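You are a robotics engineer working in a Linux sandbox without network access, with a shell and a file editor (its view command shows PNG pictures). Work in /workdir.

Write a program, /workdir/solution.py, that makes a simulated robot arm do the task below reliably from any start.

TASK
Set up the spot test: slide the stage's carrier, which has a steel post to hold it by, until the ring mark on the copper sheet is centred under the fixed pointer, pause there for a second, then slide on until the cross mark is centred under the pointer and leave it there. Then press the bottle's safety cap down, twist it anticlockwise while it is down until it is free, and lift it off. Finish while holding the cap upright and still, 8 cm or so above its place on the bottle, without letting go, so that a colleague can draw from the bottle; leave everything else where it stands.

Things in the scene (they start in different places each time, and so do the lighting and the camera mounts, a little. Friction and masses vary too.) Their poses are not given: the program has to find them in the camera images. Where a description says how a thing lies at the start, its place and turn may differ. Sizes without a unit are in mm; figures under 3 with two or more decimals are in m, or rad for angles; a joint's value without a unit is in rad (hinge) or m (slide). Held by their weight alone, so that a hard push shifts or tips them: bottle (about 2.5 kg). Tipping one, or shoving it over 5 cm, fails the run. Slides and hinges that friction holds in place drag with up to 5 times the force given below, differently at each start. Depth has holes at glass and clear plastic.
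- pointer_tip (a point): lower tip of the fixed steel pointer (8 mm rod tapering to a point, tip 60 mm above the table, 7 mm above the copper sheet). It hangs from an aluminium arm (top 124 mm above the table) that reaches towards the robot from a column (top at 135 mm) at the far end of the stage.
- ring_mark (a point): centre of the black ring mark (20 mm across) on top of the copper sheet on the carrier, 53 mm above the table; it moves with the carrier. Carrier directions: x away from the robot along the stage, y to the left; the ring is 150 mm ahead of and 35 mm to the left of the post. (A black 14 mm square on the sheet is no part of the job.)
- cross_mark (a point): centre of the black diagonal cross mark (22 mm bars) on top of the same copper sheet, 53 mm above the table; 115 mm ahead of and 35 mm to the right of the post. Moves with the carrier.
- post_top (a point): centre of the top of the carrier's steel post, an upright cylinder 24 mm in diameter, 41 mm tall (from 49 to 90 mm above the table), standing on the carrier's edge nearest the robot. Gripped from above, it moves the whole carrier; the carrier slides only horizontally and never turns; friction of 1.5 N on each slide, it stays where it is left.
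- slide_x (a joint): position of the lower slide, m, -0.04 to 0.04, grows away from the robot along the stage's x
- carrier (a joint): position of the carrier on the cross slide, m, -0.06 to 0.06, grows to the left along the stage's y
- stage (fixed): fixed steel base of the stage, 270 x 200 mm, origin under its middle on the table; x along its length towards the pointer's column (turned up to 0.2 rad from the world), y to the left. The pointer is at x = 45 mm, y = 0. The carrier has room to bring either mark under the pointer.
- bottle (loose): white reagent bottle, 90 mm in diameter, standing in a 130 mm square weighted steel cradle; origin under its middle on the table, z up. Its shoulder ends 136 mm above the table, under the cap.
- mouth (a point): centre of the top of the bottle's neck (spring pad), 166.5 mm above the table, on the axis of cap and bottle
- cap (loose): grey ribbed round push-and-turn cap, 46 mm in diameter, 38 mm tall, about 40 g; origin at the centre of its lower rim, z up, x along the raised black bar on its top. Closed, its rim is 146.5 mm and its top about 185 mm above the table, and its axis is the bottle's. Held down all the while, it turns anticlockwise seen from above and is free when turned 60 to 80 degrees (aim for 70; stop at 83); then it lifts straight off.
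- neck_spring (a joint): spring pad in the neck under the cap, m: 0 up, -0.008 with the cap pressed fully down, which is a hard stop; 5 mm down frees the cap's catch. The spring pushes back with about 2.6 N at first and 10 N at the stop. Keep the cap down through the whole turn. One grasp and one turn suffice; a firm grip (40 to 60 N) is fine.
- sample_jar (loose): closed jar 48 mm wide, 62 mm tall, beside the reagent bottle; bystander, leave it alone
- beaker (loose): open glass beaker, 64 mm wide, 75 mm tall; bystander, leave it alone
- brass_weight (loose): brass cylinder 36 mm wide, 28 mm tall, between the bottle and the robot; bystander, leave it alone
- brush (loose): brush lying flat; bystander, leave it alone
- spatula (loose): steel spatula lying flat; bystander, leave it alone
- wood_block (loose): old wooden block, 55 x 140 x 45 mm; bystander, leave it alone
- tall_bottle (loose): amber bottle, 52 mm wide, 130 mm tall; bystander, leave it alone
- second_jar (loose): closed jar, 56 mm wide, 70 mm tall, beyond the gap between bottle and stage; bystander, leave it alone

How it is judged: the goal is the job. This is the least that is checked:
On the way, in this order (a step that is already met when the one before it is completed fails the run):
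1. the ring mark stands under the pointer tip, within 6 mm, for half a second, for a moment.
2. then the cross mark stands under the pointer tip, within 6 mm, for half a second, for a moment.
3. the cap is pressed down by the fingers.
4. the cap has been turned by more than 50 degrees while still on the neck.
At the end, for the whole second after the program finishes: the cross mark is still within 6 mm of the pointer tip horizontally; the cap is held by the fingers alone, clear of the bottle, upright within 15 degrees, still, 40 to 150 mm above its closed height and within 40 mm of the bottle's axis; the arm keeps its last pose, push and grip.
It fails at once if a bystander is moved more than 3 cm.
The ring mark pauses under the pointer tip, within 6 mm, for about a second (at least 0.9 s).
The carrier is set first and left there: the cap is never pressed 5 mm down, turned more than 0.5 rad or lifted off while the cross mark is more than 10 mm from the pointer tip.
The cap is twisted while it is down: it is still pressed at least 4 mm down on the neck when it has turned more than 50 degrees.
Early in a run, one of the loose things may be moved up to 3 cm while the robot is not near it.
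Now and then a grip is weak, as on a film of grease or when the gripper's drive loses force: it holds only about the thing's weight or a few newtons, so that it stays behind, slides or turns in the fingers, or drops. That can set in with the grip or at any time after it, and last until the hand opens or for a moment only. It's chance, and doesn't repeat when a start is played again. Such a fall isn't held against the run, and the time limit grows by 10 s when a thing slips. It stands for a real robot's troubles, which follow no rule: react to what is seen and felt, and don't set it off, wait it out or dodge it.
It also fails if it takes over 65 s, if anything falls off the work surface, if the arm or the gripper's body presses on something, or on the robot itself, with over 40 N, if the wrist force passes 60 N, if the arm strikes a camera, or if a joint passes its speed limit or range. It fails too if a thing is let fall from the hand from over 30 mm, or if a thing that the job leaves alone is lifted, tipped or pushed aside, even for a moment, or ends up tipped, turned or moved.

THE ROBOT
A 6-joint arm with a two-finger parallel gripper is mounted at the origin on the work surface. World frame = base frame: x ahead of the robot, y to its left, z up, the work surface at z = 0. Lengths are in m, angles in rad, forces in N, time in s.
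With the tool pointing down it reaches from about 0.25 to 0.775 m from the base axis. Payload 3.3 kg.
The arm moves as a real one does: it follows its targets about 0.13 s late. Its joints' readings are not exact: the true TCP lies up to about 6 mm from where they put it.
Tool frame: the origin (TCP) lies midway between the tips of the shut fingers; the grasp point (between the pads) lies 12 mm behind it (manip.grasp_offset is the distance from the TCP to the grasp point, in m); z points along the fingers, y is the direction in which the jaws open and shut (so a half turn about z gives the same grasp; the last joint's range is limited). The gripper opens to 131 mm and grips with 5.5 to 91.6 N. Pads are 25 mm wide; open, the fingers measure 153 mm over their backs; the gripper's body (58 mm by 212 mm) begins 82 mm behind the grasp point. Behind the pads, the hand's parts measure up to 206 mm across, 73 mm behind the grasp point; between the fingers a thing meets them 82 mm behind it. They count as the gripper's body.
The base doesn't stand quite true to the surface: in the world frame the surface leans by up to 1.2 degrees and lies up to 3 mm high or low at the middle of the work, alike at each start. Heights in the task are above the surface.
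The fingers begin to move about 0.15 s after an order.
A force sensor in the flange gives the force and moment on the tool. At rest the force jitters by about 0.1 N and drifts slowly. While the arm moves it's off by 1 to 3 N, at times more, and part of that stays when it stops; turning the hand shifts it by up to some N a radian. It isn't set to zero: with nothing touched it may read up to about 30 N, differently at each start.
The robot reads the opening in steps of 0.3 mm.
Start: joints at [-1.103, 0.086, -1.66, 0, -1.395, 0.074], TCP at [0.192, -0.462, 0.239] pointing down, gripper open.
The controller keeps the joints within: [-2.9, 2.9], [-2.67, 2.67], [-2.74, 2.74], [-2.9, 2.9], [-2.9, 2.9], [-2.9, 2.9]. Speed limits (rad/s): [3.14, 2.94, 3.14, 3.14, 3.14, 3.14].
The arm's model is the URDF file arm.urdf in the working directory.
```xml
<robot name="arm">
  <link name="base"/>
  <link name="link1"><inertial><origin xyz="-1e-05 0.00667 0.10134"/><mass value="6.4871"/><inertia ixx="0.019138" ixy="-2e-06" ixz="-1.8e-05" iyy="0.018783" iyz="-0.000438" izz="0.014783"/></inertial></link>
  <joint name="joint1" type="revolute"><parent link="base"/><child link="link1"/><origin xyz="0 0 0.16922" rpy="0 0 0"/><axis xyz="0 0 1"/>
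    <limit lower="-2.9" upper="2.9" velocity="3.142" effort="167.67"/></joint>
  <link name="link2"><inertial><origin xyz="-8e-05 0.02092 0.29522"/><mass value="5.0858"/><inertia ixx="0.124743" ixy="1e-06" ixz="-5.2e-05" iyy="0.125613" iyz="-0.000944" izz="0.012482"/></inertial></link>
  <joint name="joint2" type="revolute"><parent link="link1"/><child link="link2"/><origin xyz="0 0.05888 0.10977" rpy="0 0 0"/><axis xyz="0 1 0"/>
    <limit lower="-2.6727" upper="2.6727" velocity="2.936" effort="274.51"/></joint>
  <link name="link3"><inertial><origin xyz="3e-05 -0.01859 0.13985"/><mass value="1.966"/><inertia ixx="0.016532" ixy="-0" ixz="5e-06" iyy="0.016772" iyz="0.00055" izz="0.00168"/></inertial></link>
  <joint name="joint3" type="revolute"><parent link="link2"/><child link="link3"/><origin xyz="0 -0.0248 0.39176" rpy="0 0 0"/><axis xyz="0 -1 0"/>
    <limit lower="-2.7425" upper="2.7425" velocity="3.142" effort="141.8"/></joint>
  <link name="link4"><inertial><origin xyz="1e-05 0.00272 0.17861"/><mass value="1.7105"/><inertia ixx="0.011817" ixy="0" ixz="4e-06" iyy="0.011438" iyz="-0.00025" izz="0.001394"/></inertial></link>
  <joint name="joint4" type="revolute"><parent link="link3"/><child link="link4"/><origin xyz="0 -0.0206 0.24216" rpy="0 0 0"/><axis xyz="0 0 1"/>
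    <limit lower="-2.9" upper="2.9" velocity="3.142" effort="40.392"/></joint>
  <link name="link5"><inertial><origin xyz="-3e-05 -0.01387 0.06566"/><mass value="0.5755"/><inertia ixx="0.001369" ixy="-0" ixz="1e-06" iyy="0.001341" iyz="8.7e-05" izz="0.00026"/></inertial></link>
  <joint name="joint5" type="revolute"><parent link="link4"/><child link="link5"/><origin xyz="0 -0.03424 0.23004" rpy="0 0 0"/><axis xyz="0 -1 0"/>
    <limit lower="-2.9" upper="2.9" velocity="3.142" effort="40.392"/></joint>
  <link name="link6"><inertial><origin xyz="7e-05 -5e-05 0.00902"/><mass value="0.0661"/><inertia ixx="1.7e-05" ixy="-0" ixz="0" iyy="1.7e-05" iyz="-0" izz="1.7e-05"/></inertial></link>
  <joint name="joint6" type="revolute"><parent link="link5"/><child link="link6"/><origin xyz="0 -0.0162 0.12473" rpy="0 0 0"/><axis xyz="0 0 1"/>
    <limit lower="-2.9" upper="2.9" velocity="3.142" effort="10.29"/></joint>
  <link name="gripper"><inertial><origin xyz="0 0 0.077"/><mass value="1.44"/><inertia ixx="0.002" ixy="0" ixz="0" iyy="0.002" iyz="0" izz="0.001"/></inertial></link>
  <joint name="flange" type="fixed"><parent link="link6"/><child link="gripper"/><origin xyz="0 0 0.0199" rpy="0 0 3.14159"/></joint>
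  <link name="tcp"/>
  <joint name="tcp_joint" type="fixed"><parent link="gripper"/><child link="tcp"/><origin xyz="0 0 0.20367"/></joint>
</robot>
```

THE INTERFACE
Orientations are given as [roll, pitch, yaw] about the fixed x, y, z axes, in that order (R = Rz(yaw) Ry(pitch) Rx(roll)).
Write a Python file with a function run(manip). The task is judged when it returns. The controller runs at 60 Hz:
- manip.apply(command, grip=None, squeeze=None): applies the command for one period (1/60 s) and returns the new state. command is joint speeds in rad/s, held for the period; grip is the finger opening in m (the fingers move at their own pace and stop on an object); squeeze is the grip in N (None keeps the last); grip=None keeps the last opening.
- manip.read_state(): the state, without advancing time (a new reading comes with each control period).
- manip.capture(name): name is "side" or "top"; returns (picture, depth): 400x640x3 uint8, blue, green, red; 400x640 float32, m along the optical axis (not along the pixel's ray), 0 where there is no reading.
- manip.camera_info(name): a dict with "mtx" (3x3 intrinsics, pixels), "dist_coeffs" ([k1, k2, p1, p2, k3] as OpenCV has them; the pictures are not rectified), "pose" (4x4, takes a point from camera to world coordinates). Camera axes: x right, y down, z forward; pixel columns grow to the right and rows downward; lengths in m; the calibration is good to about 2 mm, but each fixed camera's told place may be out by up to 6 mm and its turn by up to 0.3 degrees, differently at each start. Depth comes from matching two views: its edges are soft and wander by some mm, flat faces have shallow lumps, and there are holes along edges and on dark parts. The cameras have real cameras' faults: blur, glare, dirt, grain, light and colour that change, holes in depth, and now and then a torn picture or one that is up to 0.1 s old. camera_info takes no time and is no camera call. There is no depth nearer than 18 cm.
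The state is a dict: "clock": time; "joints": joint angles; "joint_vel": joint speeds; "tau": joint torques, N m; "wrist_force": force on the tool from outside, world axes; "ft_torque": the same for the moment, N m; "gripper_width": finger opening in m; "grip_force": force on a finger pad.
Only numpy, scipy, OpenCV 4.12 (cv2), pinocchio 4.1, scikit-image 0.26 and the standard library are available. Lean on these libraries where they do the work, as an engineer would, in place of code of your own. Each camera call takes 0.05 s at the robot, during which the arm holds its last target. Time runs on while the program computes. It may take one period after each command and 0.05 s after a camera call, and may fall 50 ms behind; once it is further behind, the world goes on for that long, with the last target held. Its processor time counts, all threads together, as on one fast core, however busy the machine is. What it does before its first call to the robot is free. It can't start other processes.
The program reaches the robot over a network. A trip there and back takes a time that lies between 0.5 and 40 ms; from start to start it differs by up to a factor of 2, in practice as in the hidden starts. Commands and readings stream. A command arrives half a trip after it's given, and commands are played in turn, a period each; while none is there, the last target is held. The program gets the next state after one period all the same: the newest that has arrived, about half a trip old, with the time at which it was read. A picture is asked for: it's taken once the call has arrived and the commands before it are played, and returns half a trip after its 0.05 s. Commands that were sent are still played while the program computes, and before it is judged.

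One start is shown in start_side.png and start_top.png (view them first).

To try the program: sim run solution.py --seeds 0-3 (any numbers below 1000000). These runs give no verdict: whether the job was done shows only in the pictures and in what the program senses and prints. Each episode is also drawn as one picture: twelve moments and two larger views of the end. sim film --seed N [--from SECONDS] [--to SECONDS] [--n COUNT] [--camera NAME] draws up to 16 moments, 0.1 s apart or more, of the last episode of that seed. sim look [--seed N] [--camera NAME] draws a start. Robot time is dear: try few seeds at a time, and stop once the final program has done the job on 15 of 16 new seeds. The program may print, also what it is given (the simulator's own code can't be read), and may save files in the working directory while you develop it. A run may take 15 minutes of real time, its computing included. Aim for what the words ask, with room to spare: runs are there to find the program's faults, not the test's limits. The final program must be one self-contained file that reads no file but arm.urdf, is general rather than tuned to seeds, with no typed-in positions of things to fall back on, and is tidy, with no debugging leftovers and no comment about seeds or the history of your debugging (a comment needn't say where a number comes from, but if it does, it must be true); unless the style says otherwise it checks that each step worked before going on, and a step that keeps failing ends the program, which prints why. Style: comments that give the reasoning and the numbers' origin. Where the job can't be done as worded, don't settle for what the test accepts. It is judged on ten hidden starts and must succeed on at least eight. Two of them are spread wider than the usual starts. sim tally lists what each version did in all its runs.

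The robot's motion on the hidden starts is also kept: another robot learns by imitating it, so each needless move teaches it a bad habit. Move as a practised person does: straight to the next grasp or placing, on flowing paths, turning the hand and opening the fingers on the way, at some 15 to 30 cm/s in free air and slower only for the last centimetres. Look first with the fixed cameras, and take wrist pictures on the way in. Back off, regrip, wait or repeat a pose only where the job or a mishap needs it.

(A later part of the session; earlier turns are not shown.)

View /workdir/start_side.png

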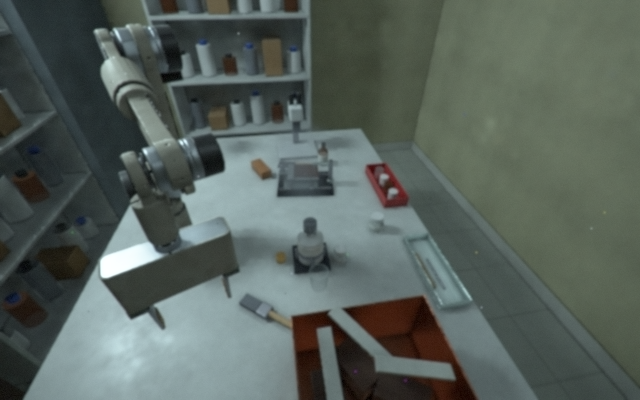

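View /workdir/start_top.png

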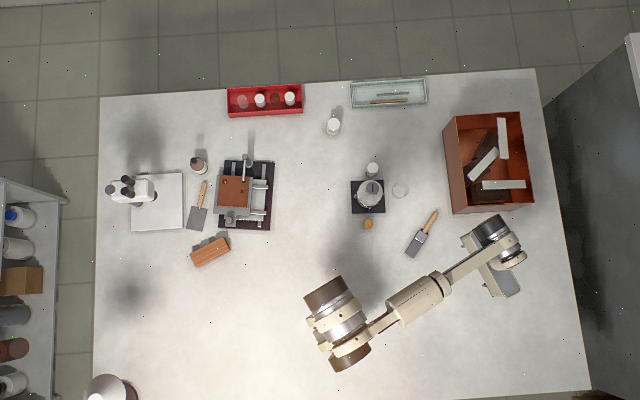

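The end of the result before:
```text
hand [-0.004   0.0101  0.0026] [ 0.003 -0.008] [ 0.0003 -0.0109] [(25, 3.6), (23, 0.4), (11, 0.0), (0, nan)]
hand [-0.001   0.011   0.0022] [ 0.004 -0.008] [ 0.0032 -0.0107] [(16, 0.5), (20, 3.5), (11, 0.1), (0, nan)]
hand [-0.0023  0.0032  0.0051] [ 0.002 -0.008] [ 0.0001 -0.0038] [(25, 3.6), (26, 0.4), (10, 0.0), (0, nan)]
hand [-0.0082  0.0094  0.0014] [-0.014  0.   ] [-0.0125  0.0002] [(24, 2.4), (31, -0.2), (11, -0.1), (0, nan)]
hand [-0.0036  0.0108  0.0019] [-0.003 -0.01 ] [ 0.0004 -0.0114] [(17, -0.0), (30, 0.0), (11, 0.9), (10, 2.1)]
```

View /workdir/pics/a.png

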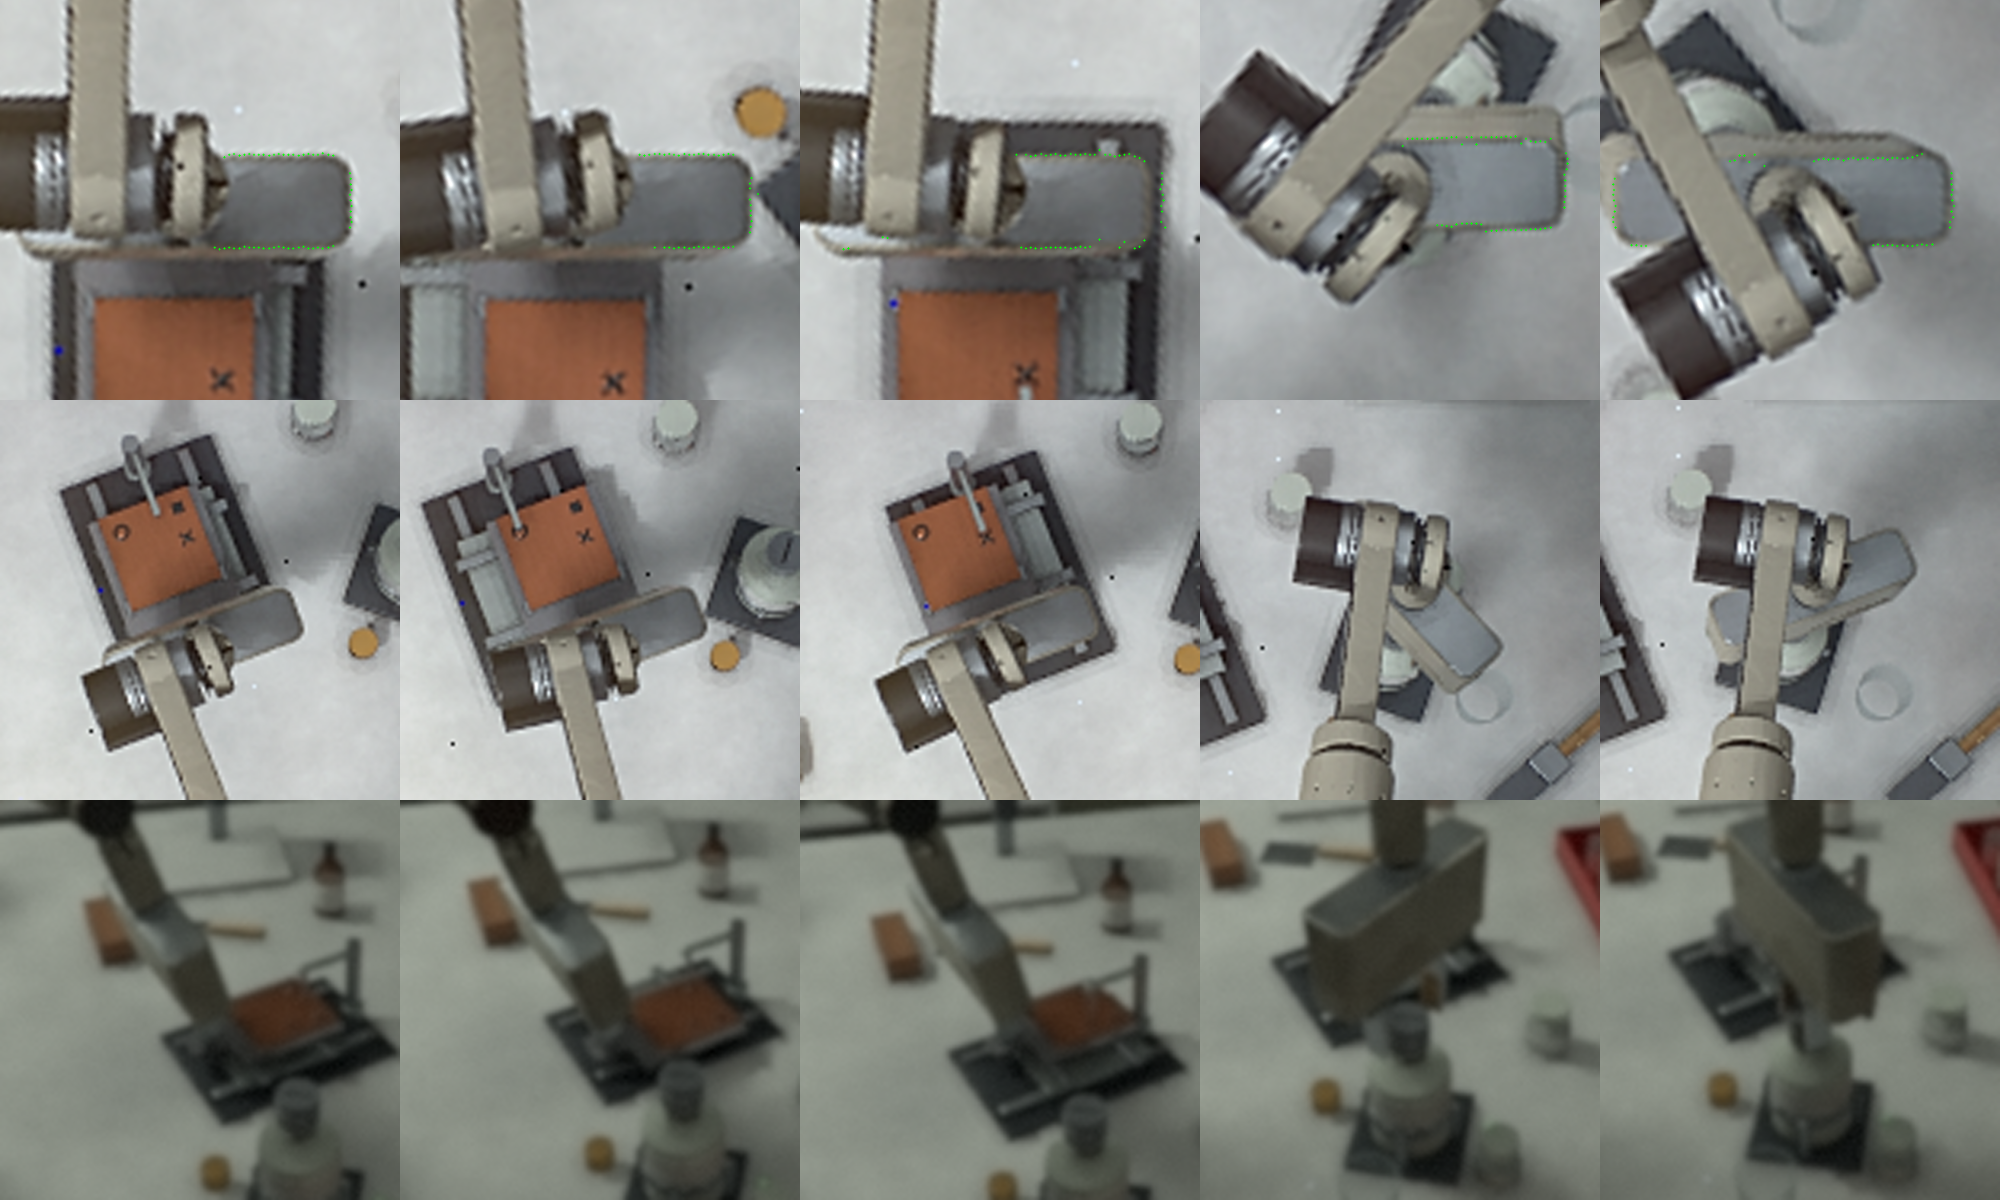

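```bash
cd /workdir; cat > solution.py <<'E'
"""Spot test: ring and then cross under the pointer, then the safety cap off the bottle.

The top camera finds the stage, its carrier and the cap, and also the hand itself, which
ties the camera to the arm. The carrier is slid by its post and checked by camera at each
mark. The cap is gripped, pressed, twisted and lifted by feel.

Positions are in metres in the table frame: the world frame, leaned and shifted so that
the work surface is z = 0.
"""
from collections import deque

import cv2
import numpy as np
import pinocchio as pin
from scipy import interpolate, ndimage, optimize
from scipy.spatial.transform import Rotation

cv2.setNumThreads(1)

# From the task's description. Carrier frame: origin under the post. Stage frame: origin
# under the middle of the base. Both have the stage's axes.
RING = np.array([0.150, 0.035])
CROSS = np.array([0.115, -0.035])
POINTER = np.array([0.045, 0.0])
BASE_HALF = np.array([0.135, 0.100])
SHEET_Z, ARM_Z = 0.053, 0.124
POST_R, POST_Z = 0.012, 0.090
CAP_R, CAP_RIM_Z, CAP_TOP_Z = 0.023, 0.1465, 0.185
CAP_FREE, CAP_STOP = np.radians(70), np.radians(83)
CAP_LIFT = 0.080
BODY_HALF = np.array([0.029, 0.106])  # the gripper's body along the tool's x and y
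FLANGE = 0.2037  # TCP to flange (URDF), where the body's top face and the force sensor are

# Shapes that the description leaves out, read off the top camera's pictures and depth.
SHEET_MID, SHEET_HALF = np.array([0.1155, 0.0]), np.array([0.061, 0.057])
PLATE_MID, PLATE_HALF = np.array([0.100, 0.0]), np.array([0.075, 0.070])
BASE_Z, COLUMN_X = 0.012, 0.122

# Things are searched for wherever the arm could work on them.
WORK_LO, WORK_HI = np.array([0.25, -0.50]), np.array([0.80, 0.55])

DT = 1 / 60
LAG = 0.14  # the arm's 0.13 s and a little for the network
UP = np.array([0.0, 0.0, 1.0])
TRIES = 4

POST_GRASP_Z = 0.077  # pads on the post's upper half, fingertips some 13 mm over the carrier
POST_TILT = 0.25  # leaning the hand back keeps the wrist out of the camera's view of the sheet
POST_OPENING, POST_SQUEEZE = 0.060, 35.0
MARK_TOLERANCE = 0.0025  # leaves over half of the allowed 6 mm for the camera's error
RING_PAUSE = 1.0
CAP_GRASP_Z = 0.170  # pads on the cap's side, fingertips still over the shoulder when pressed
CAP_OPENING, CAP_TOUCH, CAP_SQUEEZE = 0.074, 5.5, 50.0


class Failure(Exception):
    """A step cannot be done; the message says why."""


def rot2(angle):
    return np.array([[np.cos(angle), -np.sin(angle)], [np.sin(angle), np.cos(angle)]])


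def at_height(xy, z):
    xy = np.asarray(xy, float)
    return np.concatenate([xy, np.broadcast_to(z, xy.shape[:-1])[..., None]], -1)


def grid(lo, hi, step):
    axes = [np.arange(a, b + step / 2, step) for a, b in zip(lo, hi)]
    return np.stack(np.meshgrid(*axes, indexing="ij"), -1)


def in_box(xy, mid, half):
    return (np.abs(xy - mid) < half).all(-1)


def pointing_down(yaw, tilt=0.0):
    """Tool orientation with the jaws across the direction yaw, the wrist leaned back by tilt."""
    return Rotation.from_euler("ZYX", [yaw, -tilt, np.pi]).as_matrix()


def ease(t):
    """Minimum-jerk progress from 0 to 1."""
    t = np.clip(t, 0.0, 1.0)
    return t**3 * (10 - 15 * t + 6 * t * t)


def beyond(value, band):
    """The part of value that lies outside a dead band."""
    return value - np.clip(value, -band, band)


# ------------------------------------------------------------------------------ seeing


def middle(a, b, c):
    return np.maximum(np.minimum(a, b), np.minimum(np.maximum(a, b), c))


class View:
    """The median of three pictures of a still scene, which outvotes a torn or stale one."""

    def __init__(self, manip, camera, table):
        pictures, depths = zip(*(manip.capture(camera) for _ in range(3)))
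        info = manip.camera_info(camera)
        self.mtx = np.asarray(info["mtx"], float)
        self.colour = middle(*pictures).astype(np.float32)
        blue, green, red = cv2.split(self.colour)
        self.grey = (blue + green + red) / 3
        self.redness = (red - blue) / (3 * self.grey + 30)  # the 30 calms the grain in dark parts
        depth = middle(*depths)
        self.depth = np.where(depth > 0, depth, np.nan)
        self.world_pose = np.asarray(info["pose"], float)
        self.place(table)

    def place(self, table):
        """Expresses the camera's pose and its points in the frame table."""
        self.pose = np.linalg.inv(table) @ self.world_pose
        rays = (self.pose[:3, :3] @ np.linalg.inv(self.mtx)).astype(np.float32)
        v, u = np.indices(self.depth.shape, np.float32)
        self.points = cv2.transform(cv2.merge([u * self.depth, v * self.depth, self.depth]),
                                    np.c_[rays, self.pose[:3, 3]])
        self.height = np.nan_to_num(self.points[..., 2], nan=-1.0)

    def sample(self, image, points, how=cv2.INTER_LINEAR):
        """The image's values where the 3-D points appear (this camera's lens has no distortion)."""
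        c = (points - self.pose[:3, 3]) @ self.pose[:3, :3] @ self.mtx.T
        uv = (c[..., :2] / c[..., 2:]).astype(np.float32)
        values = cv2.remap(image, uv.reshape(-1, uv.shape[-2], 2), None, how,
                           borderMode=cv2.BORDER_REPLICATE)
        return values.reshape(uv.shape[:-1] + image.shape[2:])

    def heights(self, xy, z):
        """Heights seen along the rays through the places xy on the level z."""
        return self.sample(self.height, at_height(xy, z), cv2.INTER_NEAREST)

    def lower_than(self, z, points):
        """Which points have nothing as high as z in front of them or in the next pixel."""
        return self.sample(cv2.dilate(self.height, None), points, cv2.INTER_NEAREST) < z

    def facing(self, xy, normals):
        """Which upright faces, given by place and outward normal, the camera looks at."""
        return ((self.pose[:2, 3] - xy) * normals).sum(1) > 0


def fit_table(view):
    """The table frame, from a plane through the bare surface in a view placed in the world."""
    p = view.points[::3, ::3].reshape(-1, 3).astype(float)
    p = p[((p[:, :2] > WORK_LO) & (p[:, :2] < WORK_HI)).all(1) & (np.abs(p[:, 2]) < 0.03)]
    if len(p) < 500:
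        raise Failure("the top camera shows no work surface")
    rows, keep = at_height(p[:, :2], 1.0), np.ones(len(p), bool)
    for band in (0.015, 0.008, 0.005, 0.005, 0.005):
        plane = np.linalg.lstsq(rows[keep], p[keep, 2], rcond=None)[0]
        keep = np.abs(rows @ plane - p[:, 2]) < band
    table = np.eye(4)
    table[:3, :3] = Rotation.from_rotvec([plane[1], -plane[0], 0]).as_matrix()
    table[2, 3] = plane[2]
    return table


def best_match(cells, layers, kernels):
    """The cell on which the kernels, summed over the layers, score highest, and the score."""
    kernel = np.dstack(kernels).astype(np.float32)
    score = cv2.matchTemplate(np.dstack(layers).astype(np.float32), kernel, cv2.TM_CCORR)
    i, j = np.unravel_index(score.argmax(), score.shape)
    return cells[i + kernel.shape[0] // 2, j + kernel.shape[1] // 2], score[i, j]


def share(mask):
    return mask / mask.sum()


def box_outline(mid, half, corner=0.008):
    """Points every 4 mm along a rectangle's sides, short of its corners, and their normals."""
    points, normals = [], []
    for normal in np.array([[1, 0], [-1, 0], [0, 1], [0, -1]], float):
        along = np.abs(normal[::-1])
        run = along @ half - corner
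        steps = np.linspace(-run, run, int(run / 0.002))
        points.append(mid + normal * half + np.outer(steps, along))
        normals.append(np.tile(normal, (len(steps), 1)))
    return np.concatenate(points), np.concatenate(normals)


def edge_offsets(view, image, points, normals, reach):
    """How far along each normal the image rises fastest (for colour: changes fastest), and
    how fast. The rate is 0 where no such place lies within reach."""
    s = np.arange(-reach - 0.003, reach + 0.0031, 0.0005)
    profile = view.sample(image, points[:, None] + s[:, None] * normals[:, None], cv2.INTER_CUBIC)
    slope = ndimage.gaussian_filter1d(profile, 3, axis=1, order=1, mode="nearest")[:, 6:-6]
    if slope.ndim == 3:
        slope = np.linalg.norm(slope, axis=2)
    peak = slope.argmax(1)
    return s[6:-6][peak], np.where((peak > 0) & (peak < slope.shape[1] - 1), slope.max(1), 0.0)


def fit_outline(view, image, outline, pose, level, ceiling):
    """Refines the pose (x, y, yaw) of a flat outline on the image's edges, to a fraction of
    a 4 mm pixel. level(xy, normals) gives the edges' heights; edges hidden by something
    above ceiling are left out. Also returns the share of the outline that was found."""
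    pose = np.array(pose, float)
    for reach in (0.010, 0.006, 0.005):
        r, n = outline[0] @ rot2(pose[2]).T, outline[1] @ rot2(pose[2]).T
        points = at_height(r + pose[:2], level(r + pose[:2], n))
        offset, slope = edge_offsets(view, image, points, at_height(n, 0.0), reach)
        ok = view.lower_than(ceiling, points) & (slope > 0)
        if ok.sum() < 10:
            return pose, 0.0
        ok &= slope > 0.25 * np.percentile(slope[ok], 75)
        # Unknowns: shift, turn, and a growth all round, since blur widens bright things.
        # The last rows hold still whatever the visible edges leave open.
        rows = np.c_[n, r[:, 0] * n[:, 1] - r[:, 1] * n[:, 0], np.ones(len(n))][ok]
        rows = np.vstack([rows, np.diag([0.1, 0.1, 0.01, 1.0])])
        wanted = np.r_[offset[ok], np.zeros(4)]
        fit = optimize.least_squares(lambda x: rows @ x - wanted, np.zeros(4), lambda x: rows,
                                     loss="cauchy", f_scale=0.001)
        pose += fit.x[:3]
    return pose, (np.abs(fit.fun[:-4]) < 0.0015).sum() / len(r)


def find_carrier(view, lo, hi, yaws):
    """The carrier's pose (x, y of the post, yaw) with its plate between lo and hi, or None.
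    It is the plate at the sheet's height with a copper square on it and a post behind it."""
    step, margin = 0.004, 0.128
    cells = grid(lo - margin, hi + margin, step)
    level = np.abs(view.heights(cells, SHEET_Z) - SHEET_Z + 0.002) < 0.011
    redness = view.sample(view.redness, at_height(cells, SHEET_Z))
    copper = level * np.clip((redness - np.median(view.redness[::8, ::8])) / 0.1, 0, 1)
    raised = np.abs(view.heights(cells, POST_Z) - POST_Z + 0.005) < 0.02
    around = grid((-margin, -margin), (margin, margin), step)
    found = []
    for yaw in yaws:
        c = around @ rot2(yaw) + PLATE_MID
        plate, sheet = in_box(c, PLATE_MID, PLATE_HALF), in_box(c, SHEET_MID, SHEET_HALF)
        rim = in_box(c, PLATE_MID, PLATE_HALF + 0.016) & ~plate
        bare = in_box(c, PLATE_MID, PLATE_HALF + 0.008) & ~sheet
        post = np.linalg.norm(c, axis=-1) < POST_R
        kernels = np.array([plate - 1.0 * rim, sheet - 1.0 * bare, 6.0 * post])
        xy, score = best_match(cells, [level, copper, raised], list(kernels / kernels.clip(0).sum()))
        found.append((score, *(xy - rot2(yaw) @ PLATE_MID), yaw))
    score, *pose = max(found)
    pose, seen = fit_outline(view, -view.redness, box_outline(SHEET_MID, SHEET_HALF), pose,
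                             lambda xy, n: SHEET_Z, ceiling=0.075)
    return pose if score > 0.4 and seen > 0.4 else None


def find_stage(view, carrier):
    """The pose of the stage's base, or None: a dark rectangle within the slides' travel of
    the carrier, with the pointer's arm above it."""
    step, margin = 0.002, BASE_HALF + (0.015, 0.02)
    cells = grid((0.03, -0.08) - margin, (0.16, 0.08) + margin, step) @ rot2(carrier[2]).T + carrier[:2]
    raised = np.clip((view.heights(cells, ARM_Z) - 0.07) / 0.03, 0, 1)
    grey = view.sample(view.grey, at_height(cells, BASE_Z))
    dark = np.clip(2 - 2 * grey / np.percentile(grey, 85), 0, 1)
    dark[view.heights(cells, BASE_Z) > 0.025] = 0.5  # hidden, so no evidence either way
    c = grid(-margin, margin, step)
    mid, half = np.array([COLUMN_X + POINTER[0], 0]) / 2, np.array([COLUMN_X - POINTER[0], 0]) / 2
    arm = in_box(c, mid, half + 0.006)
    beside = in_box(c, mid, half + 0.027) & ~arm
    base = in_box(c, 0, BASE_HALF)
    inner, outer = base & ~in_box(c, 0, BASE_HALF - 0.01), in_box(c, 0, BASE_HALF + 0.01) & ~base
    xy, score = best_match(cells, [raised, dark], [share(arm) - share(beside), share(inner) - share(outer)])
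    # Where the camera sees a side of the base, the outline is that side's lower edge.
    pose, seen = fit_outline(view, view.grey, box_outline(0, BASE_HALF), [*xy, carrier[2]],
                             lambda xy, n: np.where(view.facing(xy, n), 0.0, BASE_Z), ceiling=0.03)
    return pose if score > 0.4 and seen > 0.3 else None


def find_cap(view, lo, hi):
    """The place of the cap on its bottle between lo and hi, or None: a disc at the cap's
    height, with the shoulder around it and nothing tall further out."""
    step, margin = 0.002, 0.08
    cells = grid(lo - margin, hi + margin, step)
    h = view.heights(cells, CAP_TOP_Z)
    layers = [np.abs(h - CAP_TOP_Z) < 0.018, (h > 0.09) & (h < CAP_TOP_Z - 0.018), h < 0.09]
    r = np.linalg.norm(grid((-margin, -margin), (margin, margin), step), axis=-1)
    disc, near, far = share(r < CAP_R), share((r > CAP_R) & (r < 0.036)), share(r > 0.07)
    xy, score = best_match(cells, layers, [disc - near, near / 2, far / 2])
    if score < 1.2:  # of at most 2
        return None
    angles = np.linspace(0, 2 * np.pi, 48, endpoint=False)
    normals = np.c_[np.cos(angles), np.sin(angles)]
    pose, seen = fit_outline(view, view.grey, (CAP_R * normals, normals), [*xy, 0.0],
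                             lambda xy, n: np.where(view.facing(xy, n), CAP_RIM_Z, CAP_TOP_Z),
                             ceiling=CAP_TOP_Z + 0.02)
    return pose[:2] if seen > 0.4 else xy


def find_hand(view, tcp, rotation):
    """The shift from where the joints put the hand to where the camera sees it, or None.
    It is measured on the flat top of the gripper's body."""
    axes, top = rotation[:, :2].T, tcp - FLANGE * rotation[:, 2]
    above = np.nan_to_num((view.points - top) @ -rotation[:, 2], nan=-1.0).astype(np.float32)
    cells = grid(-BODY_HALF - 0.035, BODY_HALF + 0.035, 0.001)
    h = view.sample(above, top + cells @ axes, cv2.INTER_NEAREST)
    face = (np.abs(h) < 0.02) & in_box(cells, 0, BODY_HALF - 0.01)
    if face.sum() < 500:
        return None
    level = np.median(h[face])
    top = top - level * rotation[:, 2]
    unknown = (h > level + 0.015) | (h == -1.0)  # behind the wrist, or a hole
    layer = np.where(unknown, 0, np.where(h > level - 0.025, 1, -1))
    body = in_box(grid(-BODY_HALF - 0.01, BODY_HALF + 0.01, 0.001), 0, BODY_HALF)
    shift, _ = best_match(cells, [layer], [np.where(body, 1, -1)])
    # Depth's edges wander, so the colour picture has the last word; each side has one vote.
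    points, normals = box_outline(0, BODY_HALF, corner=0.012)
    for reach in (0.008, 0.005):
        p = top + (points + shift) @ axes
        offset, slope = edge_offsets(view, view.colour, p, normals @ axes, reach)
        ok = (view.sample(cv2.dilate(above, None), p, cv2.INTER_NEAREST) < level + 0.015) & (slope > 0)
        for axis in (0, 1):
            sides = [(sign, ok & (normals[:, axis] == sign)) for sign in (1, -1)]
            votes = [sign * np.median(offset[side]) for sign, side in sides if side.sum() >= 4]
            shift = shift + np.eye(2)[axis] * (np.mean(votes) if votes else 0.0)
    return rotation @ np.r_[shift, -level]


# ------------------------------------------------------------------------------ moving


class Arm:
    """Holds a target pose for the TCP and streams it to the joints, one period a step."""

    def __init__(self, manip, model, table):
        self.manip, self.model, self.data = manip, model, model.createData()
        self.frame = model.getFrameId("tcp")
        self.table = pin.SE3(table)
        self.state = manip.read_state()
        self.q = np.array(self.state["joints"], float)
        self.opening, self.squeeze = None, None
        self.recent = deque(maxlen=6)
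        self.zero = np.zeros((2, 3))
        self.sense()
        self.target, self.target_rotation = self.tcp.copy(), self.rotation.copy()

    def forward(self, q):
        pin.framesForwardKinematics(self.model, self.data, q)
        return self.data.oMf[self.frame].copy()

    def sense(self):
        tool = self.forward(np.asarray(self.state["joints"], float))
        # The sensor's offset turns with the hand, so its readings are kept in tool axes.
        self.recent.append(np.array([self.state["wrist_force"], self.state["ft_torque"]]) @ tool.rotation)
        tool = self.table.actInv(tool)
        self.tcp, self.rotation = tool.translation.copy(), tool.rotation.copy()
        self.clock, self.width = self.state["clock"], self.state["gripper_width"]
        self.force, self.moment = (np.mean(list(self.recent)[-2:], 0) - self.zero) @ self.rotation.T

    def tare(self):
        self.zero = np.mean(self.recent, 0)
        self.force, self.moment = np.zeros((2, 3))

    def grasp_point(self):
        return self.tcp - self.manip.grasp_offset * self.rotation[:, 2]

    def side_force(self):
        """The sideways force on the pads, taken from the moment, which is far less noisy."""
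        return np.cross(self.moment, self.rotation[:, 2]) / (FLANGE - self.manip.grasp_offset)

    def step(self):
        goal = self.table * pin.SE3(self.target_rotation, self.target)
        q = self.q.copy()
        for _ in range(2):
            tool = self.forward(q)
            error = np.r_[goal.translation - tool.translation, pin.log3(goal.rotation @ tool.rotation.T)]
            jac = pin.computeFrameJacobian(self.model, self.data, q, self.frame, pin.LOCAL_WORLD_ALIGNED)
            q += np.linalg.solve(jac.T @ jac + 1e-5 * np.eye(6), jac.T @ error)
        q = np.clip(q, self.model.lowerPositionLimit + 0.05, self.model.upperPositionLimit - 0.05)
        speeds = (q - self.q) / DT
        speeds /= max(1.0, np.abs(speeds).max() / 2.0)  # two thirds of the joints' limit
        self.q += speeds * DT
        self.state = self.manip.apply(speeds, self.opening, self.squeeze)
        self.sense()

    def wait(self, seconds, until=lambda: False):
        """Holds the target for that long, or until the condition is met, which it reports."""
        for _ in range(round(seconds / DT)):
            if until():
                return True
            self.step()
        return until()

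    def open(self, opening):
        """Opens the fingers, and returns as soon as they have let go."""
        free = min(self.width + 0.008, opening - 0.002)
        self.opening = opening
        self.wait(1.0, lambda: self.width > free)

    def glide(self, controls, rotation=None, speed=0.28):
        """Follows the Bezier curve from the present target through controls, turning the hand
        on the way and slowing for the last centimetres. Stops and reports False on a knock."""
        curve = interpolate.BPoly(np.array([self.target, *controls])[:, None], [0, 1])
        path = curve(np.linspace(0, 1, 400))
        s = np.r_[0, np.cumsum(np.linalg.norm(np.diff(path, axis=0), axis=1) + 1e-9)]
        left = s[-1] - s
        # Speeds up at 0.7 m/s2 and brakes at 0.5; the last 3 cm are done at under 11 cm/s.
        v = np.minimum.reduce([np.full_like(s, speed), np.sqrt(1.4 * s), np.sqrt(left), 0.035 + 2.5 * left])
        times = np.r_[0, np.cumsum(2 * np.diff(s) / (v[1:] + v[:-1]))]
        along = np.interp(np.arange(-4, times[-1] / DT + 5) * DT, times, s)
        along = ndimage.uniform_filter1d(along, 7, mode="nearest")  # rounds the changes of pace
        start = self.target_rotation
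        turn = np.zeros(3) if rotation is None else pin.log3(rotation @ start.T)
        for k, distance in enumerate(along):
            self.target = np.array([np.interp(distance, s, axis) for axis in path.T])
            self.target_rotation = pin.exp3(turn * ease(k / (0.85 * len(along)))) @ start
            self.step()
            if k == 3:
                self.tare()
            elif k > 3 and np.linalg.norm(self.force) > 12:  # well above the sensor's error in motion
                self.target = self.tcp + 0.002 * UP
                return False
        return True

    def yield_sideways(self):
        """Lets the target drift with the side force, so that the hand follows the cap's axis."""
        self.target[:2] += 0.001 * DT * beyond(self.side_force()[:2], 0.5)


# ------------------------------------------------------------------------------ the job


class SpotTest:
    def __init__(self, manip, model):
        self.manip = manip
        view = View(manip, "top", np.eye(4))
        self.table = fit_table(view)
        view.place(self.table)
        self.arm = Arm(manip, model, self.table)
        for _ in range(TRIES):
            self.carrier = find_carrier(view, WORK_LO, WORK_HI, np.arange(-1.0, 1.01, 0.1))
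            self.stage = None if self.carrier is None else find_stage(view, self.carrier)
            self.cap = find_cap(view, WORK_LO, WORK_HI)
            self.shift = find_hand(view, self.arm.tcp, self.arm.rotation)
            missing = [name for name, found in (("stage", self.stage), ("cap", self.cap), ("hand", self.shift))
                       if found is None]
            if not missing:
                return
            view = View(manip, "top", self.table)
        raise Failure("the top camera does not show the " + " or the ".join(missing))

    def tcp_for(self, xy, z, rotation):
        """The TCP target that puts the grasp point where the camera sees xy, at height z."""
        return at_height(xy, z) - self.shift + self.manip.grasp_offset * rotation[:, 2]

    def holds(self, diameter, squeeze):
        """Whether the fingers are on a thing of that size with at least half the squeeze."""
        return abs(self.arm.width - diameter) < 0.003 and self.arm.state["grip_force"] > squeeze / 2

    # The carrier

    def look_at_stage(self):
        """Updates the carrier's place, and the cap's too, as the bottle may have been moved."""
        yaw = self.stage[2]
        plate = self.stage[:2]  # the plate's middle never gets 9 cm from the stage's
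        for _ in range(TRIES):
            view = View(self.manip, "top", self.table)
            carrier = find_carrier(view, plate - 0.09, plate + 0.09, [yaw])
            if carrier is not None:
                break
        else:
            raise Failure("the top camera no longer shows the carrier")
        # The base gives the better yaw, so only the sheet's middle is taken from this fit.
        self.carrier = np.r_[carrier[:2] + (rot2(carrier[2]) - rot2(yaw)) @ SHEET_MID, yaw]
        cap = find_cap(view, self.cap - 0.05, self.cap + 0.05)
        if cap is not None:
            self.cap = cap
        return view

    def miss(self, mark):
        """The way from a mark to the pointer."""
        return self.stage[:2] + rot2(self.stage[2]) @ (POINTER - mark) - self.carrier[:2]

    def post_offset(self):
        """Where the post stands from the grasp point, across the pads and along the jaws."""
        return (self.carrier[:2] - (self.arm.grasp_point() + self.shift)[:2]) @ rot2(self.stage[2])

    def grip_post(self):
        arm, rotation = self.arm, pointing_down(self.stage[2], POST_TILT)
        for _ in range(TRIES):
            goal = self.tcp_for(self.carrier[:2], POST_GRASP_Z, rotation)
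            if arm.tcp[2] > POST_Z:
                # From afar, stay above the cap until over the stage, and come straight down.
                far = np.linalg.norm(goal[:2] - arm.tcp[:2]) > 0.1
                arm.opening = POST_OPENING
                controls = [at_height(goal[:2], 0.26), goal + 0.08 * UP] if far else [goal + 0.04 * UP]
                arrived = arm.glide(controls + [goal], rotation)
            else:
                # Beside the post after a slip: open wide enough to pass it, and shift over.
                arm.open(min(POST_OPENING + 2 * abs(self.post_offset()[1]), 0.13))
                arm.wait(0.5, lambda: arm.width > arm.opening - 0.01)
                arrived = arm.glide([goal], rotation)
            if arrived:
                arm.wait(0.05)
                arm.opening, arm.squeeze = 0.0, POST_SQUEEZE
                arm.wait(0.12)  # the arm comes to rest before the fingers start
                arm.tare()
                if arm.wait(1.0, lambda: self.holds(2 * POST_R, POST_SQUEEZE)):
                    self.look_at_stage()  # closing the jaws has drawn the post to their middle
                    return
            print("no firm grip on the post" if arrived else "knock on the way to the post")
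            if not arrived:
                arm.glide([arm.target + 0.04 * UP])
            self.look_at_stage()
        raise Failure("the post cannot be gripped")

    def slide(self, way):
        """Moves the gripped post by way. Reports False if the grip is lost."""
        arm = self.arm
        duration = 0.35 + 2.4 * np.sqrt(np.linalg.norm(way))  # peaks at 15 cm/s over 8 cm
        start, origin, extra = arm.tcp[:2].copy(), arm.target[:2].copy(), np.zeros(2)
        for t in np.arange(DT, duration + 1.0, DT):
            # The slides' drag bends the arm by some mm. The joints show it, so push on by that much.
            behind = start + way * ease((t - LAG) / duration) - arm.tcp[:2]
            if t > duration + LAG and np.linalg.norm(behind) < 0.0006:
                break
            extra = np.clip(extra + 3.5 * DT * behind, -0.01, 0.01)
            arm.target[:2] = origin + way * ease(t / duration) + extra
            # The carrier cannot rise or sink, so the hand must.
            arm.target[2] += 0.0004 * DT * beyond(arm.force[2], 2.0)
            arm.step()
            if np.linalg.norm(arm.force[:2]) > 30:  # the drag is at most 7.5 N a slide
                arm.target = arm.tcp.copy()
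                return False
            if not self.holds(2 * POST_R, POST_SQUEEZE):
                arm.wait(LAG)
                return False
        return True

    def set_mark(self, name, mark, pause):
        """Slides until the camera shows the mark under the pointer, and rests there for pause."""
        arm = self.arm
        for _ in range(2 * TRIES):
            way = self.miss(mark)
            held = self.slide(way)
            arrival = arm.clock
            view = self.look_at_stage()
            error = np.linalg.norm(self.miss(mark))
            print(f"{name} mark {1000 * error:.1f} mm from the pointer")
            if error < MARK_TOLERANCE:
                arm.step()
                arm.wait(pause, lambda: arm.clock > arrival + pause)
                return view
            # A small miss is made up in the same grip. A large one means that the post slid.
            if not held or error > 0.005 or error > 0.8 * np.linalg.norm(way):
                print("the post slipped, gripping it anew")
                self.grip_post()
        raise Failure(f"the {name} mark cannot be brought under the pointer")

    def set_carrier(self):
        self.grip_post()
        # The post is now midway between the jaws, which shows the camera's shift along them.
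        self.shift[:2] += rot2(self.stage[2])[:, 1] * self.post_offset()[1]
        self.set_mark("ring", RING, RING_PAUSE)
        self.set_mark("cross", CROSS, 0.4)
        self.arm.open(CAP_OPENING)

    # The cap

    def reach_cap(self):
        """Comes down around the cap in one arc."""
        arm = self.arm
        # Turned so that the twist ends with the cap in the side camera's sight between the fingers.
        sight = self.cap - self.manip.camera_info("side")["pose"][:2, 3]
        rotation = pointing_down(np.arctan2(sight[1], sight[0]) - CAP_FREE)
        goal = self.tcp_for(self.cap, CAP_GRASP_Z, rotation)
        arm.opening = CAP_OPENING
        # Control points 29 cm high carry the leading finger some 2 cm over the cap's top.
        return arm.glide([at_height(arm.target[:2], 0.29), at_height(goal[:2], 0.29), goal], rotation)

    def grip_cap(self):
        """Closes softly while the hand centres itself on the cap, then squeezes."""
        arm = self.arm
        arm.squeeze = CAP_TOUCH
        for k in range(round(2.0 / DT)):
            # Quick while the pads are far from the cap, and 5 cm/s from 5 mm away.
            arm.opening = max(arm.opening - DT * (0.15 if arm.opening > 2 * CAP_R + 0.01 else 0.05), 0.0)
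            if k == 14:  # the arm is at rest by now and the fingers have only just started
                arm.tare()
            elif k > 14:
                arm.yield_sideways()
            arm.step()
            if arm.width < 2 * CAP_R + 0.001 and arm.state["grip_force"] > CAP_TOUCH / 2:
                break
        arm.opening, arm.squeeze = 0.0, CAP_SQUEEZE
        return arm.wait(0.5, lambda: self.holds(2 * CAP_R, CAP_SQUEEZE))

    def press_cap(self, top):
        """Presses the cap onto its stop, 8 mm under the TCP height top. Past the stop the force
        exceeds the spring's 10 N; if it does not come, the fingers are sliding down the cap."""
        arm = self.arm
        for _ in range(round(2.5 / DT)):
            depth, force = top - arm.tcp[2], arm.force[2]
            if depth > 0.0105 or not self.holds(2 * CAP_R, CAP_SQUEEZE):
                return False
            if depth > 0.0068 and force > 11:
                return True
            if force > 25:
                return depth > 0.0055
            arm.target[2] -= DT * (0.018 if top - arm.target[2] < 0.008 else 0.006)
            arm.yield_sideways()
            arm.step()
        return False

    def twist_cap(self, angle, speed):
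        """Turns the pressed cap by angle. Returns "done", "stop" or "slip" and the angle turned."""
        arm = self.arm
        start, origin = arm.rotation, arm.target_rotation
        duration = max(1.875 * abs(angle) / speed, 0.4)  # a minimum-jerk move peaks at 1.875 times its mean
        outcome = "done"
        for t in np.arange(DT, duration + LAG, DT):
            arm.target_rotation = pin.exp3(UP * angle * ease(t / duration)) @ origin
            arm.target[2] += 0.0004 * DT * beyond(arm.force[2] - 13, 2.0)
            arm.yield_sideways()
            arm.step()
            if arm.force[2] < 6 or not self.holds(2 * CAP_R, CAP_SQUEEZE):  # the spring at 4 mm
                outcome = "slip"
            elif -arm.moment[2] > 0.45 and angle > 0 and t > 0.2:
                outcome = "stop"
            else:
                continue
            break
        turned = pin.log3(arm.rotation @ start.T)[2]
        if outcome != "done":
            arm.target_rotation = pin.exp3(UP * turned) @ origin
        return outcome, turned

    def lift_cap(self, top):
        arm = self.arm
        goal, speed = top + CAP_LIFT, 0.0
        while goal - arm.target[2] > 0.0002:
            rise = arm.target[2] - top
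            # Slow until the joints show the cap past its catch, so as not to lift the bottle.
            limit = 0.025 if arm.tcp[2] < top + 0.003 else 0.15
            speed = min(speed + 0.5 * DT, limit, np.sqrt(0.8 * (goal - arm.target[2])))
            arm.target[2] += speed * DT
            arm.yield_sideways()
            arm.step()
            if arm.force[2] < -8:
                arm.target[2] = top
                return "locked"
            if abs(arm.width - 2 * CAP_R) > 0.003:
                return "lost"
        arm.wait(0.3)
        return "done" if self.holds(2 * CAP_R, CAP_SQUEEZE) else "lost"

    def take_cap(self):
        arm = self.arm
        print(self.reach_cap(), self.grip_cap())
        top = arm.tcp[2]
        print(self.press_cap(top), self.twist_cap(CAP_FREE, 1.6), self.lift_cap(top))
        View(self.manip, "side", self.table)


def run(manip):
    model = pin.buildModelFromUrdf("arm.urdf")
    try:
        job = SpotTest(manip, model)
        job.set_carrier()
        job.take_cap()
    except Failure as reason:
        print("stopped:", reason)
E
cat > harness.py <<'E'

import pickle, time, sys, os
_run=run; _LOG=[]; _PICS=[]; _JOB=[None]
_step=Arm.step
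def _lstep(a):
    _step(a)
    f=sys._getframe(1)
    tag=f.f_code.co_name
    T=np.eye(4);T[:3,:3]=a.rotation;T[:3,3]=a.tcp
    _LOG.append(dict(a.state,wrist_force=a.force.copy(),ft_torque=a.moment.copy(),tag=tag,p=a.target.copy(),T=T,R=a.target_rotation.copy()))
Arm.step=_lstep
class _M:
    def __init__(s,m): s.m=m;s.grasp_offset=m.grasp_offset;s.read_state=m.read_state;s.camera_info=m.camera_info
    def apply(s,v,g=None,q=None):
        if 'FAULT' in globals(): g,q=FAULT(_JOB[0],g,q)
        return s.m.apply(v,g,q)
    def capture(s,n):
        r=s.m.capture(n)
        if len(_PICS)<39:_PICS.append((n,s.m.camera_info(n),s.m.read_state(),r[0],(r[1]*1e4).clip(0,65535).astype('u2')))
        return r
_init=SpotTest.__init__
def _i(s,*a):
    _JOB[0]=s;_init(s,*a);print('t0 %.2f'%s.manip.read_state()['clock'],'stage',s.stage.round(3),'car',s.carrier.round(3),'cap',s.cap.round(4),'shift',(s.shift*1e3).round(1))
SpotTest.__init__=_i
def _wrap(name):
    f=getattr(SpotTest,name)
    def g(s,*a,**k):
        r=f(s,*a,**k);A=s.arm
        x=''
        if name=='grip_post': x=('off',(s.post_offset()*1e3).round(1))
        if name in('reach_cap','grip_cap','twist_cap','press_cap'): x=('cap-hand',((np.r_[s.cap,CAP_GRASP_Z]-A.grasp_point()-s.shift)*1e3).round(1),'F',A.force.round(1),'side',A.side_force()[:2].round(1),'Mz %.2f'%A.moment[2])
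        print(' %.2f'%A.clock,name,r if not isinstance(r,View) else '',*x);return r
    setattr(SpotTest,name,g)
for _n in('grip_post','reach_cap','grip_cap','press_cap','twist_cap','lift_cap'):_wrap(_n)
def run(m):
    try:_run(_M(m))
    finally:
        k=len([f for f in os.listdir('data') if f.startswith('r')]);fn='data/r%03d_%d.pkl'%(k,time.time()*100%10000)
        print(fn,'cap',_JOB[0].cap.round(4));pickle.dump((_LOG,_PICS),open(fn,'wb'))
E
cat solution.py harness.py > dev.py; sim run dev.py --seeds 0,2,3
```

```text
seed 0: ran (19.87 s, 0.25 s of it while the program computed)
  peaks (forces smoothed over 0.04 s; joint_speed as a share of its limit): {'wrist_N': 24.13, 'joint_speed': 0.5}
  printed:
    t0 0.42 stage [ 0.559  0.266 -0.378] car [ 0.514  0.336 -0.38 ] cap [ 0.4771 -0.1157] shift [ 3.  -0.1  3.4]
     5.07 grip_post None off [-0.3  3.8]
    ring mark 1.4 mm from the pointer
    cross mark 1.6 mm from the pointer
     13.92 reach_cap True cap-hand [-0.2 -0.2 -2.2] F [ 1.3 -0.5  0.5] side [2.  0.6] Mz -0.02
     14.43 grip_cap True cap-hand [-0.5 -0.9 -0.6] F [-0.2  1.7  2.6] side [-0.3  2.3] Mz -0.00
    True True
     15.12 press_cap True cap-hand [-0.5 -0.9  6.9] F [-0.3  3.6 11.1] side [-0.5  4.2] Mz 0.02
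     16.68 twist_cap ('done', np.float64(1.21679809834342)) cap-hand [-0.6 -2.7  7.1] F [ 1.4 -1.1 16. ] side [1.  0.2] Mz -0.01
     18.40 lift_cap done
    True ('done', np.float64(1.21679809834342)) done
    data/r002_6699.pkl cap [ 0.4771 -0.1157]
seed 2: ran (19.13 s, 0.33 s of it while the program computed)
  peaks (forces smoothed over 0.04 s; joint_speed as a share of its limit): {'wrist_N': 23.72, 'joint_speed': 0.5}
  printed:
    t0 0.42 stage [ 0.578  0.105 -0.535] car [ 0.525  0.177 -0.536] cap [ 0.4196 -0.2146] shift [ 7.1 -0.2  8.5]
     4.59 grip_post None off [-0.1  2.8]
    ring mark 0.9 mm from the pointer
    cross mark 0.6 mm from the pointer
     13.27 reach_cap True cap-hand [-0.4 -0.5 -2.1] F [ 0.5  2.5 -0.1] side [1.6 0.6] Mz 0.01
     13.78 grip_cap True cap-hand [-0.5 -0.2 -0.6] F [-0.2  3.2  3.8] side [-0.5  3.6] Mz -0.00
    True True
     14.40 press_cap True cap-hand [-0.3 -0.3  6.2] F [ 0.1  4.9 13.8] side [-0.3  5.3] Mz 0.03
     15.97 twist_cap ('done', np.float64(1.2165572887772098)) cap-hand [-0.8 -0.9  6.3] F [-2.1  0.1 19.1] side [ 1.  -0.7] Mz -0.03
     17.58 lift_cap done
    True ('done', np.float64(1.2165572887772098)) done
    data/r001_6664.pkl cap [ 0.4195 -0.2145]
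seed 3: ran (19.69 s, 0.31 s of it while the program computed)
  peaks (forces smoothed over 0.04 s; joint_speed as a share of its limit): {'wrist_N': 23.38, 'joint_speed': 0.5}
  printed:
    t0 0.41 stage [ 0.496  0.213 -0.005] car [ 0.378  0.226 -0.004] cap [ 0.6407 -0.2849] shift [ 0.1 -5.5  7.9]
     4.58 grip_post None off [-0.2  0.9]
    ring mark 1.7 mm from the pointer
    cross mark 1.0 mm from the pointer
     13.67 reach_cap True cap-hand [-1.1 -0.1 -3.6] F [1.1 0.6 0.3] side [ 1.8 -0.1] Mz 0.00
     14.18 grip_cap True cap-hand [-0.5 -0.1 -1.1] F [0.5 4.7 4.4] side [0.9 5.2] Mz -0.00
    True True
     14.85 press_cap True cap-hand [-0.5 -0.3  5.7] F [ 0.5  4.9 12. ] side [1.1 5.9] Mz 0.01
     16.42 twist_cap ('done', np.float64(1.215470740196371)) cap-hand [-1.  -2.5  6. ] F [-0.3 -0.9 17.4] side [0.6 1.2] Mz -0.05
     18.15 lift_cap done
    True ('done', np.float64(1.215470740196371)) done
    data/r000_6651.pkl cap [ 0.6407 -0.285 ]
seed 0 drawn, picture: /workdir/pics/film_8_0.png
seed 2 drawn, picture: /workdir/pics/film_8_2.png
seed 3 drawn, picture: /workdir/pics/film_8_3.png
3 run
```

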